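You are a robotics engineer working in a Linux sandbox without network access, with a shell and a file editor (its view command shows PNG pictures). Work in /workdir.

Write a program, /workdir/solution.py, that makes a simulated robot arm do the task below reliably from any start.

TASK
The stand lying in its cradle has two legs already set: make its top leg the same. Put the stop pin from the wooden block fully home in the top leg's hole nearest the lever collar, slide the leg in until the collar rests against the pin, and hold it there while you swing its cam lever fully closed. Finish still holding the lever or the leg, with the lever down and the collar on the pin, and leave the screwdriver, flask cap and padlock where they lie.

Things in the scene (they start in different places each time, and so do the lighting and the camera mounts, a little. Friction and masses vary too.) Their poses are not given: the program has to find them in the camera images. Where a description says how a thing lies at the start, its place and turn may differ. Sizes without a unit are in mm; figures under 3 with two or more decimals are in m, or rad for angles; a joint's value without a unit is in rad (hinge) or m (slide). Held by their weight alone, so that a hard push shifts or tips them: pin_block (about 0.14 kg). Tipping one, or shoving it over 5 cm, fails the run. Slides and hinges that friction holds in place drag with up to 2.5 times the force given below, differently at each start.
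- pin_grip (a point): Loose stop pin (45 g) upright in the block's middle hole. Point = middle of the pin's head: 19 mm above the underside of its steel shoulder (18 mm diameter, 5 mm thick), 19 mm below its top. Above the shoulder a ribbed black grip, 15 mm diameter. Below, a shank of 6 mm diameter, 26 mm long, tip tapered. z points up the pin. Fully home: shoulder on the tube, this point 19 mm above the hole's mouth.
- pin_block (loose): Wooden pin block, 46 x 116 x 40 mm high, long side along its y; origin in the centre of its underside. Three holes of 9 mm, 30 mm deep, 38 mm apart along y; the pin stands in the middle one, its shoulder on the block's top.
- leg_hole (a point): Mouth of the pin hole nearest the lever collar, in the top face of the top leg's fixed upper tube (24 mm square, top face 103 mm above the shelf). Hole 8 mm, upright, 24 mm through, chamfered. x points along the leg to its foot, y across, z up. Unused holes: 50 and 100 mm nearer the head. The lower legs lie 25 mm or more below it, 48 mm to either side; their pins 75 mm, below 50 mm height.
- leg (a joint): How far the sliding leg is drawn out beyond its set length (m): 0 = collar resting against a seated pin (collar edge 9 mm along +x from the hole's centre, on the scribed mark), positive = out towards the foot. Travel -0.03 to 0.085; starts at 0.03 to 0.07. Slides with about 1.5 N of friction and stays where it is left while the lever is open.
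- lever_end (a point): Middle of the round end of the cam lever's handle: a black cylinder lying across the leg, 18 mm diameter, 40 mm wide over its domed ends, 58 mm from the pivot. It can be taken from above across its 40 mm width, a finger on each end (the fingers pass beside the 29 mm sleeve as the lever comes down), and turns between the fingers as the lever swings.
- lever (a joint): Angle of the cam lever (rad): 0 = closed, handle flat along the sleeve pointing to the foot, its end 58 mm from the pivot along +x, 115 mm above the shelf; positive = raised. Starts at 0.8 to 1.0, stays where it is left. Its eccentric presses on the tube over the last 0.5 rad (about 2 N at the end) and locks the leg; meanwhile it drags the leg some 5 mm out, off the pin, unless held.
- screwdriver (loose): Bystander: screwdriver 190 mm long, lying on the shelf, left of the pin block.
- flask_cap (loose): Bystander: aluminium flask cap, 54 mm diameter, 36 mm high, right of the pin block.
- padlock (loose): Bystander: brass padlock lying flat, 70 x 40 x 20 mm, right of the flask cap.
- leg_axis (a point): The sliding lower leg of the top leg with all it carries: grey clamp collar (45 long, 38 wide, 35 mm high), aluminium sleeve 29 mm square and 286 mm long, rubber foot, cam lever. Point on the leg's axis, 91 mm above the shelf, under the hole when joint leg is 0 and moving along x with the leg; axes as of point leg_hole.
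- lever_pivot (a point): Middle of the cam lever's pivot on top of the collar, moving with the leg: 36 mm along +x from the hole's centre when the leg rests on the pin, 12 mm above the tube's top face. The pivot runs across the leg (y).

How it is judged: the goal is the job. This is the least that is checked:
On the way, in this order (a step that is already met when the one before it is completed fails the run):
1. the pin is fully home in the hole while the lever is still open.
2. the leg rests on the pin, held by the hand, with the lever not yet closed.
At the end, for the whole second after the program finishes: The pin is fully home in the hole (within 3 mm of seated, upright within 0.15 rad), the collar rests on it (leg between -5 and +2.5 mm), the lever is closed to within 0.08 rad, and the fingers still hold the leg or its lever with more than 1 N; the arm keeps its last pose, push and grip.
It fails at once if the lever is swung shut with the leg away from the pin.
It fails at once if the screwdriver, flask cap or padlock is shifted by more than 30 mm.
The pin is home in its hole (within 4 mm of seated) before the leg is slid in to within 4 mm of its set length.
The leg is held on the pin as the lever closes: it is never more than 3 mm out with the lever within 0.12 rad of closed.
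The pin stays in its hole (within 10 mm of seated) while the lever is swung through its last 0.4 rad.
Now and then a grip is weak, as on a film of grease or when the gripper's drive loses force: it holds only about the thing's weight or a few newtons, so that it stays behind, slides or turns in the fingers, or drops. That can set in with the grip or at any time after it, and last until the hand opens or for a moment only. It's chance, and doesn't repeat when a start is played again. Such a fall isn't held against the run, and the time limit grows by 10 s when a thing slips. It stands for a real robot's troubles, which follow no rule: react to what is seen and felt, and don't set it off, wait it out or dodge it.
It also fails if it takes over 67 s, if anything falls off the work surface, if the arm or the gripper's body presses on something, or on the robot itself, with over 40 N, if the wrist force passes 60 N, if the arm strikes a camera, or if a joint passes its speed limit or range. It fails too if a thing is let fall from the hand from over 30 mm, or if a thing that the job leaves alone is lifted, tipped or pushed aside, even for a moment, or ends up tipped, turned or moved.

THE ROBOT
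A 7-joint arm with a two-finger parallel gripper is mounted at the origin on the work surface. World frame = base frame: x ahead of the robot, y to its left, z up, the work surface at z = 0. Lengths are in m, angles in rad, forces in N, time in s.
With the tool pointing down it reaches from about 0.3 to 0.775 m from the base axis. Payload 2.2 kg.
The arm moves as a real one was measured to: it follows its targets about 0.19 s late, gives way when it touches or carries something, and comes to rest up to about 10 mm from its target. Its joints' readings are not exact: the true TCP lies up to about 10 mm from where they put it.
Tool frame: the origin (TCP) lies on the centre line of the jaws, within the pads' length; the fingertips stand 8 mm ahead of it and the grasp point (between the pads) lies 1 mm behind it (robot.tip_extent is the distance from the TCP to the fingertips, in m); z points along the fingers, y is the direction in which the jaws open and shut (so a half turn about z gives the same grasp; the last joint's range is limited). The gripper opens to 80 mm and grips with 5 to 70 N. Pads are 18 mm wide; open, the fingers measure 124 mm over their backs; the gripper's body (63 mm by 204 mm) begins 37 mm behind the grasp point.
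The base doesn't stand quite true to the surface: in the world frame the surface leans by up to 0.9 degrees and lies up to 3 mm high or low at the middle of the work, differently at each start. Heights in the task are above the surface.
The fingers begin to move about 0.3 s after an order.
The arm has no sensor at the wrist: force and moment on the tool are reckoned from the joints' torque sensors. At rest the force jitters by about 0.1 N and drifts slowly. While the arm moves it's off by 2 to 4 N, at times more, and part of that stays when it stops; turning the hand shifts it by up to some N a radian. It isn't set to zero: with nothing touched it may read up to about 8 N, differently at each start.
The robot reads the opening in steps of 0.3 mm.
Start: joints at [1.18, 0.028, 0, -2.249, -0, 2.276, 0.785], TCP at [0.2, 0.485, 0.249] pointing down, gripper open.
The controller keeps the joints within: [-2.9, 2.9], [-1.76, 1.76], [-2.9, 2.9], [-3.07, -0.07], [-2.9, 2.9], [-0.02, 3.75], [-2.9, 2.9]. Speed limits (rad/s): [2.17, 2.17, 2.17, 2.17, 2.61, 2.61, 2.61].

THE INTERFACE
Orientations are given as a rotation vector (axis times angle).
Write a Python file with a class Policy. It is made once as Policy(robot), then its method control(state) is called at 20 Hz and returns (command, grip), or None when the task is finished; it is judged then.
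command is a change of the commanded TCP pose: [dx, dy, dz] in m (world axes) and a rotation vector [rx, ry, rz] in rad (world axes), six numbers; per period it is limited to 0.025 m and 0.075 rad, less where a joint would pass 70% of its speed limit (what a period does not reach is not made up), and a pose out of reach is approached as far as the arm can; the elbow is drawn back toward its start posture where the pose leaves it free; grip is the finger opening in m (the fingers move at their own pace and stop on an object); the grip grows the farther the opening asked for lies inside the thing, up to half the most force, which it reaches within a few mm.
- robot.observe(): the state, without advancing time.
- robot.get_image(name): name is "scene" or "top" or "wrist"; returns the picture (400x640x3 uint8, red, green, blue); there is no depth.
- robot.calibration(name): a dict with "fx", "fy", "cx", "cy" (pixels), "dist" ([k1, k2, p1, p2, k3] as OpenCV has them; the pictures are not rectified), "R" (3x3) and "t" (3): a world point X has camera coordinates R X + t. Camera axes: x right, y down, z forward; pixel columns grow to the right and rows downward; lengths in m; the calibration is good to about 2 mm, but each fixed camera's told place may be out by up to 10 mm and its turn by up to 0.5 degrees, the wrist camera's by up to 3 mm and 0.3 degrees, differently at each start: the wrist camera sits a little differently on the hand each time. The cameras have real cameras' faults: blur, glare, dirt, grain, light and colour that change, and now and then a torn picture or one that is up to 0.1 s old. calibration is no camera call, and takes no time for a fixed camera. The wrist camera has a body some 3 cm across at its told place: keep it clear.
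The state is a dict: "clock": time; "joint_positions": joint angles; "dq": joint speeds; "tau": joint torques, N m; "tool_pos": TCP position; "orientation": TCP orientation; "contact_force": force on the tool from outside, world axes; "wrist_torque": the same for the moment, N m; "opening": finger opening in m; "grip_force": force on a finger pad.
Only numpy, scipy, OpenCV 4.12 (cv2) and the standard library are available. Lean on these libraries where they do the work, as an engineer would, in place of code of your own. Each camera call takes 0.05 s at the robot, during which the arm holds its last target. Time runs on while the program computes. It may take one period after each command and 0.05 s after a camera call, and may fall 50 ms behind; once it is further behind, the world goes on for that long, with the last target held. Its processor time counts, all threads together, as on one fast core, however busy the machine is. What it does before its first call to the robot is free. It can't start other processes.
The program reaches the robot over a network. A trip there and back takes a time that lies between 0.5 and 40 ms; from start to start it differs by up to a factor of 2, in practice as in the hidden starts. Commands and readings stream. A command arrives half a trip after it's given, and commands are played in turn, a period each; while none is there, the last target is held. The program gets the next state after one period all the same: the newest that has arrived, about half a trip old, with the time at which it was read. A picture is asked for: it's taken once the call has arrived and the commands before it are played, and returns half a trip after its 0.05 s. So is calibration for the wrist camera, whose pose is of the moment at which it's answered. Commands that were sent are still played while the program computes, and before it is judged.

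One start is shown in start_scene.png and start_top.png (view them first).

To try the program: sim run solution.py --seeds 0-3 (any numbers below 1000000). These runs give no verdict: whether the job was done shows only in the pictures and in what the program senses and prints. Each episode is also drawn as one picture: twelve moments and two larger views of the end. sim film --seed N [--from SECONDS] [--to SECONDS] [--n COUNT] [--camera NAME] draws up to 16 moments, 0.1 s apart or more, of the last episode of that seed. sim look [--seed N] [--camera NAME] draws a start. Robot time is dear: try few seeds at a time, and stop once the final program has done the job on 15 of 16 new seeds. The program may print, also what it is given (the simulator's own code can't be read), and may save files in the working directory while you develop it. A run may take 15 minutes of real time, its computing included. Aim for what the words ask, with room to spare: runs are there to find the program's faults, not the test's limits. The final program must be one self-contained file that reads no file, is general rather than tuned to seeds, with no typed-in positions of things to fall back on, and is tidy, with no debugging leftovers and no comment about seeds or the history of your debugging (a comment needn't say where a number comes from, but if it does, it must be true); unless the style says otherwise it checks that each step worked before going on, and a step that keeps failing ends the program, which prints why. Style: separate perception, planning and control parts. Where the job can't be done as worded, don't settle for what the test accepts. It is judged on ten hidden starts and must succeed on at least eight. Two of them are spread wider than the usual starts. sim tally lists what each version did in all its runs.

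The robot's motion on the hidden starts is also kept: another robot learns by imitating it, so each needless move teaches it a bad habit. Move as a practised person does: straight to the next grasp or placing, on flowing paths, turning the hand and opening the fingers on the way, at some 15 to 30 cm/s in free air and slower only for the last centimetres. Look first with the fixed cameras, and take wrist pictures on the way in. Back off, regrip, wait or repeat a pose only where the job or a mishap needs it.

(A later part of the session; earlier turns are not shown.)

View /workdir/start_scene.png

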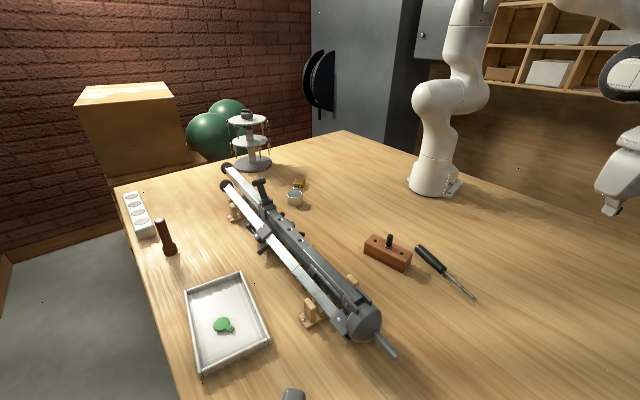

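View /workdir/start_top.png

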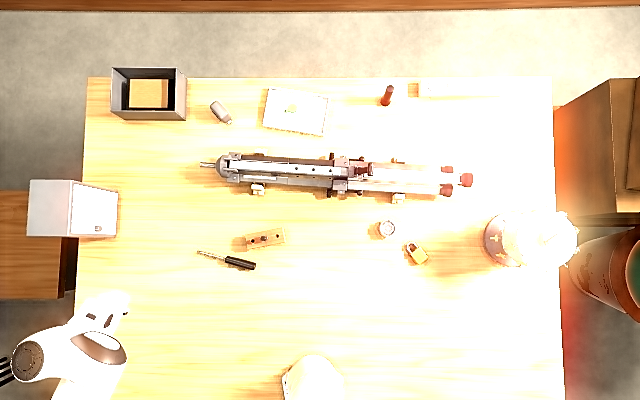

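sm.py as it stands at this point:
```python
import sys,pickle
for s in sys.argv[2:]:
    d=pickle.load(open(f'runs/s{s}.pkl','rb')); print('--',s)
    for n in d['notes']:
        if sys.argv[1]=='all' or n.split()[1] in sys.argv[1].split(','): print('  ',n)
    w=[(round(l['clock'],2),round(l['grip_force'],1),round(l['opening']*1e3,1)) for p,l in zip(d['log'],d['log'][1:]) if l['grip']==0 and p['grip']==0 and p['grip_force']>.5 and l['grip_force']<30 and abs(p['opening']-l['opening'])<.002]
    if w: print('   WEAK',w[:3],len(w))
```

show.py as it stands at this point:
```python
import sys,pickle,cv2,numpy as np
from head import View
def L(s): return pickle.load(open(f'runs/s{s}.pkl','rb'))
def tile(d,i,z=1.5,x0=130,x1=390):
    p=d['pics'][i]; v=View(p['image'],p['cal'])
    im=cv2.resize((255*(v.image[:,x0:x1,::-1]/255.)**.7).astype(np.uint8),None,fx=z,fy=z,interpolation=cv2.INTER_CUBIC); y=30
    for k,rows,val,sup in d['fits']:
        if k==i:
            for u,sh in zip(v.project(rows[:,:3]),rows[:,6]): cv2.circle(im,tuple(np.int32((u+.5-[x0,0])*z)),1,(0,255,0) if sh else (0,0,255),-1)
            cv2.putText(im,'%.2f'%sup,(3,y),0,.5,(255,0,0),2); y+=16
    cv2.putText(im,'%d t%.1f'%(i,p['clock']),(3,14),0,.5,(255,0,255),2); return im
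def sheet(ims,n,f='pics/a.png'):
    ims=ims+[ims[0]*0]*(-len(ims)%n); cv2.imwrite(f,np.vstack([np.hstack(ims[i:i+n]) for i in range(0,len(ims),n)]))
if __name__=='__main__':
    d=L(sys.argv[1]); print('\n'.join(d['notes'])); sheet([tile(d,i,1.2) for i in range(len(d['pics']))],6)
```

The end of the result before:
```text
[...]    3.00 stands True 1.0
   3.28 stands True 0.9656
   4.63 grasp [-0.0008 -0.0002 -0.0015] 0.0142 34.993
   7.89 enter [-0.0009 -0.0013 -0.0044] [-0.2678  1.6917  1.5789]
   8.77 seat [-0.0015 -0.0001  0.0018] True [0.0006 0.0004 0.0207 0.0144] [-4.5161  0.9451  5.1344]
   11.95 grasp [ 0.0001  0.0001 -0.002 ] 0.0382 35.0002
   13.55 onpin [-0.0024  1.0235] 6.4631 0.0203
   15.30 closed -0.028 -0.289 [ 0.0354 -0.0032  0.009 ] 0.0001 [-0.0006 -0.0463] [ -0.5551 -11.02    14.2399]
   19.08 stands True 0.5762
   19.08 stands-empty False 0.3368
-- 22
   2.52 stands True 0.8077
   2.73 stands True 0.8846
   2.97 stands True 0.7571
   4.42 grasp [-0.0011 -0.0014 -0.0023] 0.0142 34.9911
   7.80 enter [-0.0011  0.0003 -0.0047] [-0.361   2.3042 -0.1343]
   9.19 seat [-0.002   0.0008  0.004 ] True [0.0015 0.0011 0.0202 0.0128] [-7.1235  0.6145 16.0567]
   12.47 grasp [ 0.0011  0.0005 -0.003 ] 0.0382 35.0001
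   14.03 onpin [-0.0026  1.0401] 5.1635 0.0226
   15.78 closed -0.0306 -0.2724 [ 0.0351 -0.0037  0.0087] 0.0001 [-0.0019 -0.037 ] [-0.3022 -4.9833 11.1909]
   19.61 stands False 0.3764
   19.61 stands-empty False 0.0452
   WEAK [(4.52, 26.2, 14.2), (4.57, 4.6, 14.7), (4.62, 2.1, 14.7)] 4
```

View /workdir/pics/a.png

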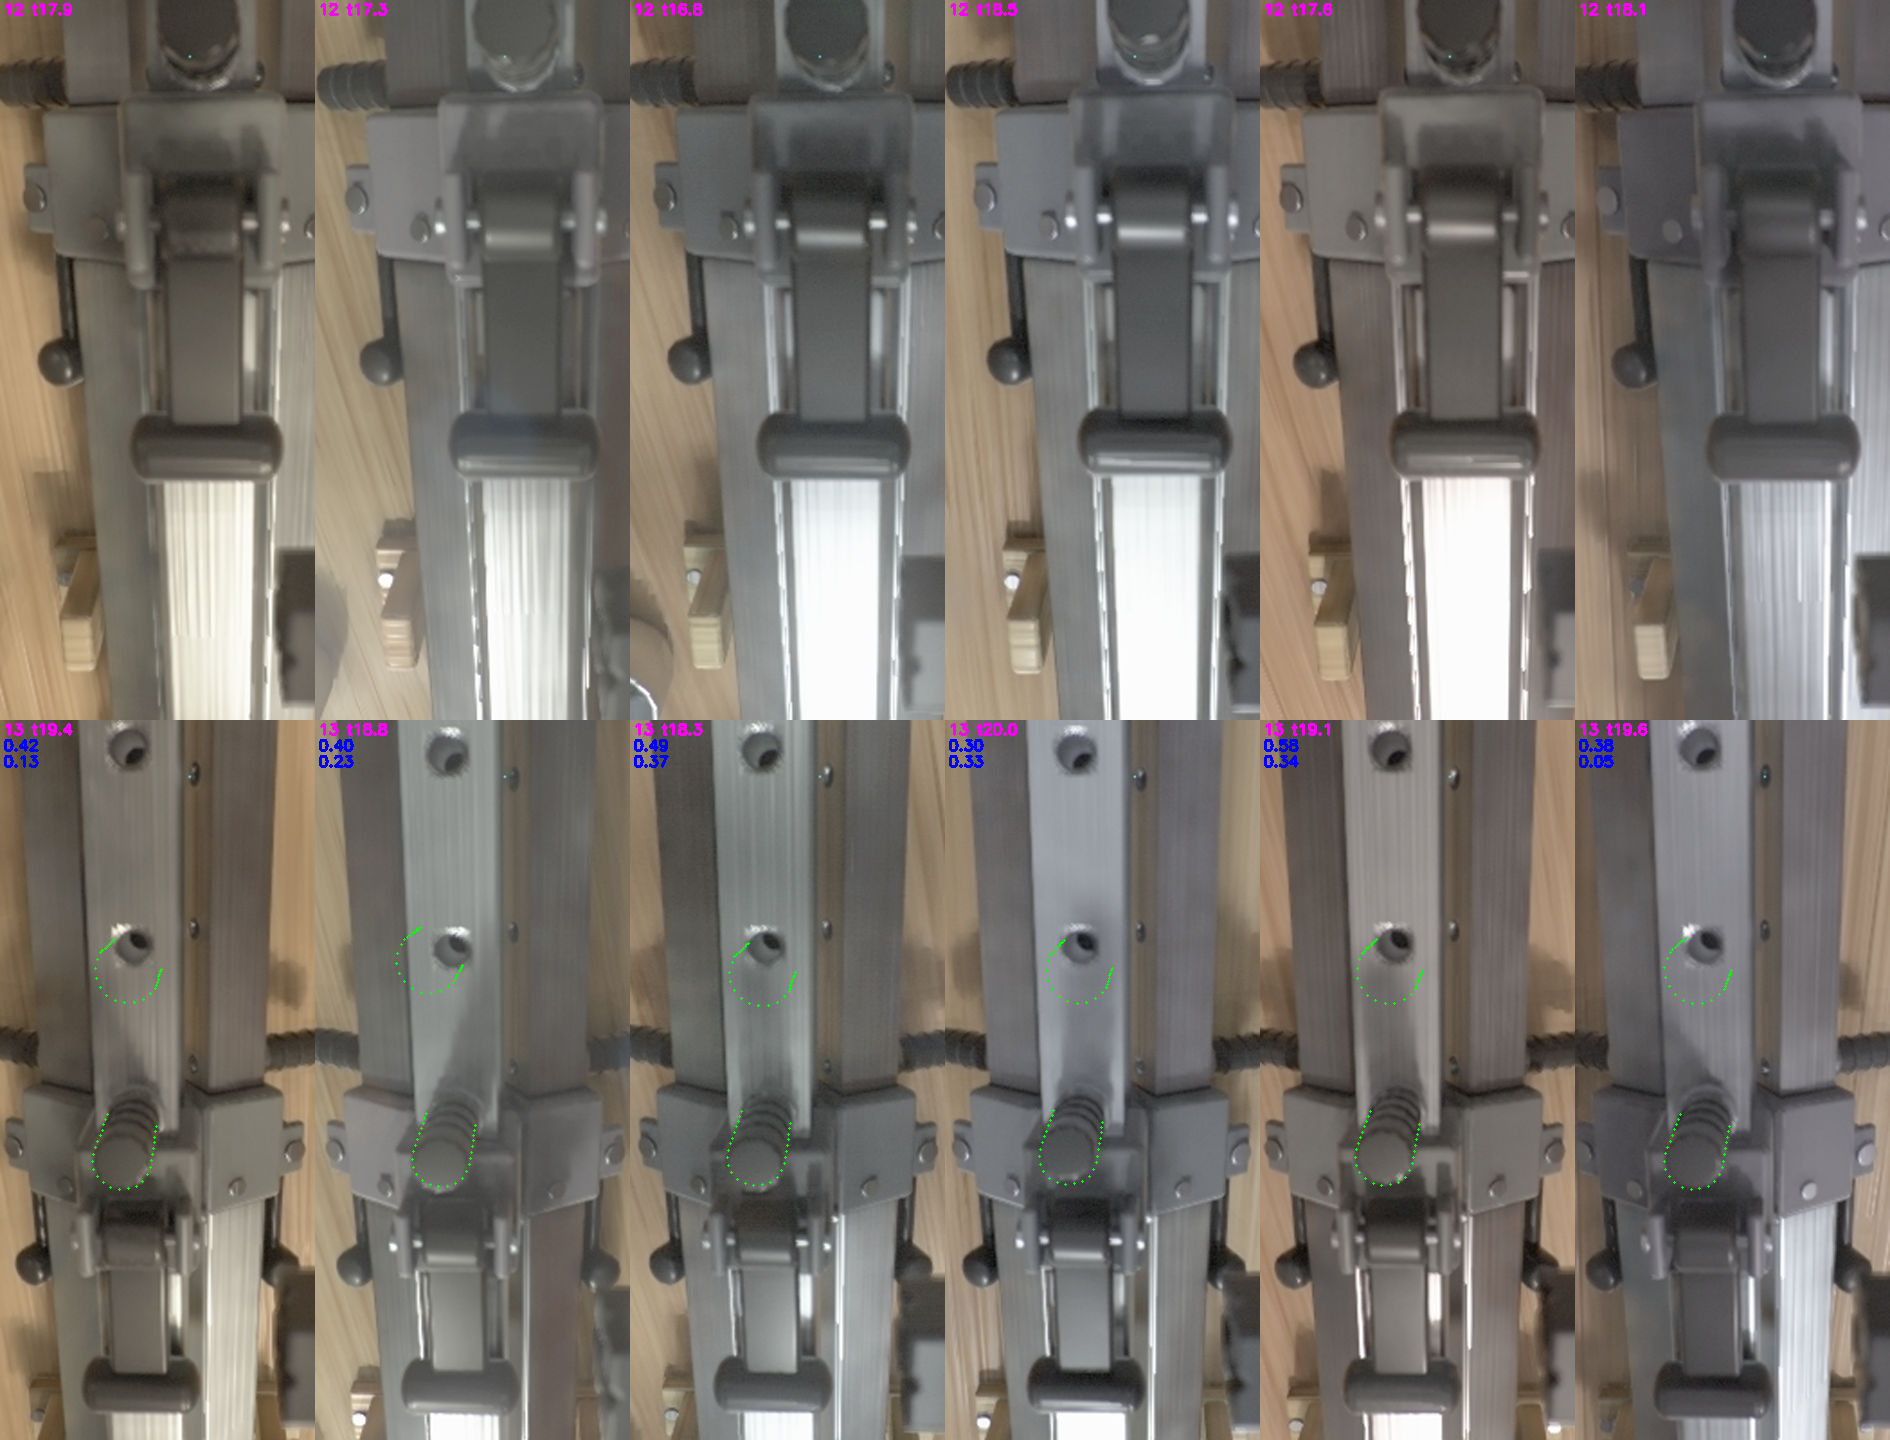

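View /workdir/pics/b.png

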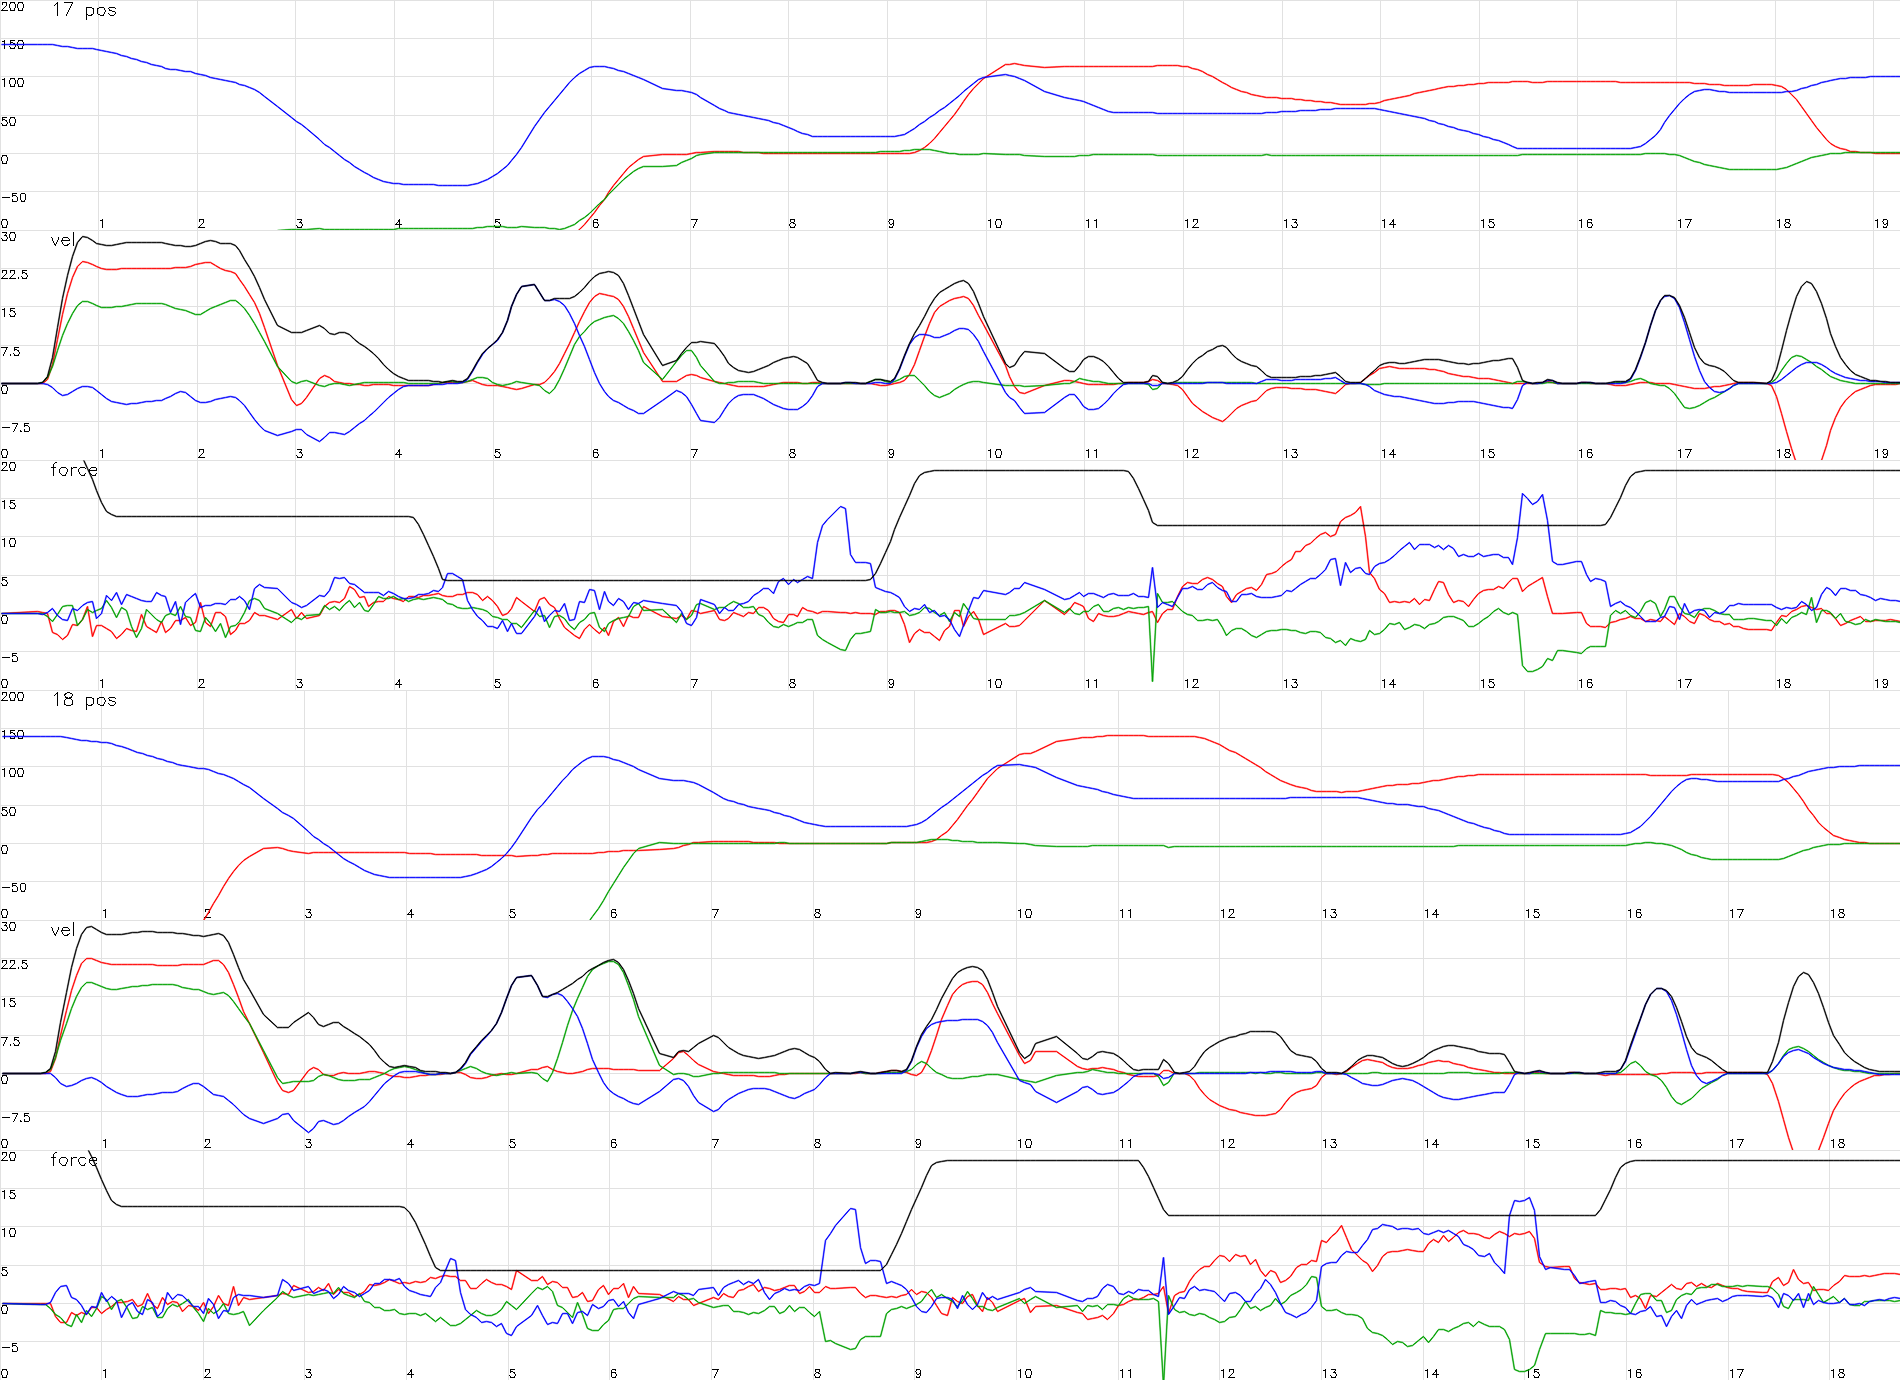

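```bash
cd /workdir; python3 sm.py held,tube 20; python3 - <<'E'
from show import *
from head import *
np.set_printoptions(precision=1,suppress=True,linewidth=200)
for s,a,b in((20,5.0,5.5),(22,4.4,4.9),(17,10.2,11.9)):
  print(s)
  for l in L(s)['log']:
    if a<l['clock']<b: print('%.2f'%l['clock'],l['tool_pos']*1e3,(l['tool_pos']-l['ref'])*1e3,l['trim']*1e3,(l['sent']-l['ref'])*1e3,'%.1f %.1f %.1f'%(l['grip']*1e3,l['opening']*1e3,l['grip_force']))
# pin-present test with and without pin
for s in range(6,23):
    d=L(s); b=[f[2] for f in d['fits'] if len(f[1])==92][-1]; o=[]
    for i in (0,2,3):
        p=d['pics'][i]; e=Edges(View(p['image'],p['cal']))
        m=b[:3] if i<3 else e.fit(lambda q,eye:placed(BLOCK_FACE,Frame.level(q)),b,[.01,.01,.01,.05],30).values[:3]
        o+=['%.2f/%.2f'%(e.fit(lambda q,eye:head_outline(q,UP,eye),m,[.002,.002,.001],6).support,e.fit(lambda q,eye:arc(q,EX,EY,.0049,FULL_CIRCLE,18,1),m,[.002,.002,.001],6).support)]
    h=[f[2] for f in d['fits'] if len(f[1])==len(TUBE_FACE)][-1]
    for i in (4,13):
      if i<len(d['pics']):
        p=d['pics'][i]; e=Edges(View(p['image'],p['cal'])); m=h[:3]
        o+=['| %.2f/%.2f'%(e.fit(lambda q,eye:head_outline(q,UP,eye),m,[.002,.002,.001],6).support,e.fit(lambda q,eye:arc(q,EX,EY,.0049,FULL_CIRCLE,18,1),m,[.002,.002,.001],6).support)]
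    print(s,*o)
E
```

```text
-- 20
   5.52 held [ 0.0009  0.0005  0.0197 -0.0005]
   6.87 tube [ 0.6591  0.1031  0.1081 -1.5537] 0.60
   6.87 held [ 0.0009  0.0004  0.0197 -0.0019]
   7.07 tube [ 0.6596  0.1042  0.111  -1.5479] 0.73
   7.07 held [ 0.001   0.0004  0.0197 -0.001 ]
   7.41 tube [ 0.6591  0.1041  0.1102 -1.5487] 0.70
   7.41 held [0.0007 0.0005 0.0283 0.0081]
   WEAK [(5.12, 19.6, 14.5), (5.17, 5.3, 14.7), (5.22, 4.3, 14.7)] 3
20
5.03 [511.   -0.9  70.5] [  1.9  -0.9 -23.1] [-0.8  0.3  0.8] [-6.8  0.3  7.5] 0.0 14.2 34.9
5.08 [511.7  -0.8  73.6] [  2.6  -0.8 -26.3] [-1.1  0.3  1.1] [-7.5  0.3 10.6] 0.0 14.2 34.9
5.12 [512.2  -0.7  77.2] [  3.1  -0.6 -30.7] [-1.6  0.4  1.5] [-8.2  0.4 12.4] 0.0 14.5 19.6
5.17 [512.4  -0.5  81.3] [  3.3  -0.4 -36.4] [-2.   0.4  1.9] [-8.7  0.4 13.6] 0.0 14.7 5.3
5.22 [512.3  -0.3  85.8] [  3.2  -0.1 -41.9] [-2.5  0.4  2.3] [-8.9  0.4 12.2] 0.0 14.7 4.3
5.28 [512.   -0.   91.1] [  3.    0.2 -46.5] [-2.8  0.4  2.8] [-9.1  0.4 11.3] 0.0 14.2 35.0
5.33 [511.9   0.3  97.7] [  2.9   0.5 -50. ] [-3.1  0.4  3.2] [-9.2  0.4 10.9] 0.0 14.2 35.0
5.38 [511.9   0.7 105.7] [  3.   1. -52.] [-3.4  0.4  3.6] [-9.3  0.4 10.6] 0.0 14.2 35.0
5.42 [512.1   1.1 114.8] [  3.2   1.5 -64.9] [-3.6  0.3  3.7] [-9.3  0.3  8.6] 0.0 14.2 35.0
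22
4.42 [511.4 119.1  62. ] [ 0.   0.  -1.8] [ 0.  0. -0.] [-2.9 -0.7  6.1] 0.0 14.2 35.0
4.47 [511.5 119.   61.9] [ 0.1 -0.  -5.3] [-0.  0.  0.] [-4.2 -1.   8.8] 0.0 14.2 35.0
4.52 [511.5 119.   61.9] [ 0.1 -0.1 -9.8] [-0.  0.  0.] [-4.7 -1.1  8.9] 0.0 14.2 26.2
4.57 [511.5 119.   61.9] [  0.2  -0.1 -14.3] [-0.1  0.   0.1] [-4.9 -1.1  7.6] 0.0 14.7 4.6
4.62 [511.8 118.8  62.5] [  0.5  -0.3 -18.2] [-0.1  0.   0.3] [-5.2 -1.1  7.4] 0.0 14.7 2.1
4.67 [512.5 118.6  64.1] [  1.1  -0.4 -21.1] [-0.3  0.1  0.6] [-5.8 -1.2  7.4] 0.0 15.0 1.9
4.72 [513.3 118.6  66.6] [  2.   -0.5 -23.1] [-0.6  0.1  0.9] [-6.5 -1.3  7.5] 0.0 14.2 35.0
4.77 [514.1 118.7  69.9] [  2.8  -0.3 -26.1] [-1.   0.1  1.2] [-7.3 -1.4 10.5] 0.0 14.2 35.0
4.82 [514.7 118.8  73.6] [  3.5  -0.2 -30.4] [-1.5  0.   1.5] [-8.1 -1.5 12.3] 0.0 14.2 35.0
4.87 [514.9 118.9  77.7] [  3.7   0.  -36. ] [-2.   0.   1.9] [-8.6 -1.6 13.6] 0.0 14.2 35.0
17
10.24 [ 580.6 -218.9  209.8] [ 0.9 -3.  15.6] [-2.9 -1.3  1.5] [ 1.3 -2.6 -5.2] 62.0 62.0 0.0
10.29 [ 580.4 -219.   208.3] [ 0.8 -3.4 17.1] [-2.8 -1.3  1. ] [ 1.6 -2.9 -6. ] 62.0 62.0 0.0
10.34 [ 580.2 -218.3  206.3] [ 0.7 -2.9 18.1] [-2.8 -1.2  0.5] [ 1.7 -3.  -6.7] 62.0 62.0 0.0
10.39 [ 580.  -217.3  203.6] [ 0.7 -1.4 22. ] [-2.7 -1.3  0.2] [ 2.2 -3.5 -6.2] 62.0 62.0 0.0
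10.59 [ 578.8 -214.8  188.9] [-0.5  0.7 13.9] [-2.5 -1.4  0.2] [ 2.6 -3.2 -5.2] 62.0 62.0 0.0
10.79 [ 578.8 -215.4  180.7] [-0.5  0.  12.2] [-2.5 -1.4  0.1] [ 2.5 -3.3 -5.8] 62.0 62.0 0.0
10.84 [ 578.8 -215.7  179.5] [-0.5 -0.3 12.2] [-2.4 -1.4 -0.2] [ 2.6 -3.3 -3.7] 62.0 62.0 0.0
10.89 [ 578.8 -215.9  178.5] [-0.5 -0.5 11.9] [-2.3 -1.4 -0.6] [ 2.6 -3.3 -5. ] 62.0 62.0 0.0
10.94 [ 579.1 -216.1  177.2] [-0.2 -0.6 11. ] [-2.3 -1.4 -1. ] [ 2.4 -3.1 -6.6] 62.0 62.0 0.0
10.99 [ 579.6 -216.1  175.2] [ 0.3 -0.7  9.3] [-2.3 -1.3 -1.5] [ 2.  -2.9 -7.4] 62.0 62.0 0.0
11.04 [ 579.9 -216.   172.6] [ 0.6 -0.6  6.9] [-2.4 -1.2 -1.8] [ 1.8 -2.8 -7.7] 62.0 62.0 0.0
11.09 [ 580.1 -215.9  170. ] [ 0.8 -0.5  4.4] [-2.6 -1.2 -2. ] [ 1.6 -2.7 -7.7] 0.0 62.0 0.0
11.14 [ 580.3 -215.8  167.4] [ 1.  -0.4  2. ] [-2.7 -1.1 -2. ] [ 1.4 -2.6 -7.3] 0.0 62.0 0.0
11.19 [ 580.4 -215.7  165.1] [ 1.1 -0.3 -0.2] [-2.9 -1.  -1.9] [ 1.2 -2.5 -6.7] 0.0 62.0 0.0
11.24 [ 580.5 -215.6  163.2] [ 1.2 -0.2 -2.1] [-3.1 -1.  -1.5] [ 0.9 -2.5 -5.8] 0.0 62.0 0.0
11.29 [ 580.5 -215.5  161.9] [ 1.2 -0.1 -3.4] [-3.3 -1.  -1.1] [ 0.8 -2.4 -5. ] 0.0 62.0 0.0
11.34 [ 580.5 -215.5  161.1] [ 1.2 -0.1 -4.1] [-3.5 -0.9 -0.5] [ 0.6 -2.4 -4.2] 0.0 62.0 0.0
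11.39 [ 580.4 -215.5  161. ] [ 1.1 -0.1 -4.3] [-3.7 -0.9  0. ] [ 0.4 -2.4 -3.6] 0.0 62.0 0.0
11.44 [ 580.5 -215.6  161. ] [ 1.2 -0.2 -4.3] [-3.9 -0.8  0.6] [ 0.2 -2.3 -3.1] 0.0 61.7 0.0
11.49 [ 580.4 -215.6  160.9] [ 1.1 -0.2 -4.3] [-4.1 -0.8  1.2] [-0.  -2.3 -2.6] 0.0 58.7 0.0
11.54 [ 580.4 -215.7  160.9] [ 1.1 -0.3 -4.3] [-4.2 -0.7  1.7] [-0.2 -2.2 -2. ] 0.0 54.3 0.0
11.59 [ 580.3 -215.8  160.8] [ 1.  -0.4 -4.3] [-4.4 -0.7  2.3] [-0.4 -2.2 -1.5] 0.0 49.7 0.0
11.64 [ 580.3 -215.8  160.8] [ 1.  -0.4 -4.4] [-4.6 -0.6  2.8] [-0.5 -2.1 -0.9] 0.0 44.8 0.0
11.69 [ 580.1 -216.   160.8] [ 0.8 -0.6 -4.4] [-4.8 -0.5  3.4] [-0.7 -2.  -0.4] 0.0 39.6 5.5
11.74 [ 579.  -216.6  160.4] [-0.3 -1.2 -4.8] [-4.7 -0.4  3.9] [-0.2 -2.1  0.4] 0.0 38.2 35.0
11.79 [ 579.1 -216.6  160.4] [-0.1 -1.7  0. ] [ 0.  0. -0.] [-0.4  4.   0.6] 0.0 38.2 35.0
11.84 [ 579.1 -216.5  160.4] [-0.3 -5.2 -0. ] [0. 0. 0.] [-0.9  6.   1.1] 0.0 38.2 35.0
11.89 [ 579.1 -216.5  160.4] [-0.4 -9.2  0. ] [ 0.  0. -0.] [-1.4  4.8  1.2] 0.0 38.2 35.0
6 0.85/0.44 0.72/0.54 0.34/0.56 | 0.19/1.00
7 0.81/0.54 0.69/0.38 0.20/0.89 | 0.41/1.00
8 0.81/0.39 0.81/0.54 0.39/0.94 | 0.31/0.94
9 0.81/0.41 0.77/0.38 0.35/0.94 | 0.08/1.00
10 0.88/0.63 0.81/0.42 0.21/0.89 | 0.20/1.00
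11 0.88/0.42 0.89/0.54 0.17/0.83 | 0.19/0.94
12 1.00/0.50 0.85/0.38 0.31/0.94 | 0.45/0.94
13 0.91/0.56 0.75/0.46 0.30/0.89 | 0.26/0.94
14 0.77/0.58 0.96/0.44 0.38/0.94 | 0.42/1.00
15 0.96/0.54 0.96/0.45 0.33/0.72 | 0.16/1.00
16 0.96/0.28 0.73/0.43 0.18/1.00 | 0.37/0.94
17 0.88/0.63 0.76/0.50 0.28/0.94 | 0.40/0.83 | 0.46/0.52
18 0.85/0.51 0.62/0.37 0.13/0.94 | 0.20/0.94 | 0.46/0.56
19 0.96/0.56 0.85/0.49 0.18/1.00 | 0.05/1.00 | 0.45/0.43
20 0.81/0.36 0.69/0.61 0.45/0.94 | 0.12/0.83 | 0.32/0.53
21 0.96/0.59 0.97/0.51 0.13/1.00 | 0.32/1.00 | 0.57/0.43
22 0.85/0.54 0.76/0.49 0.20/0.94 | 0.29/1.00 | 0.41/0.49
```

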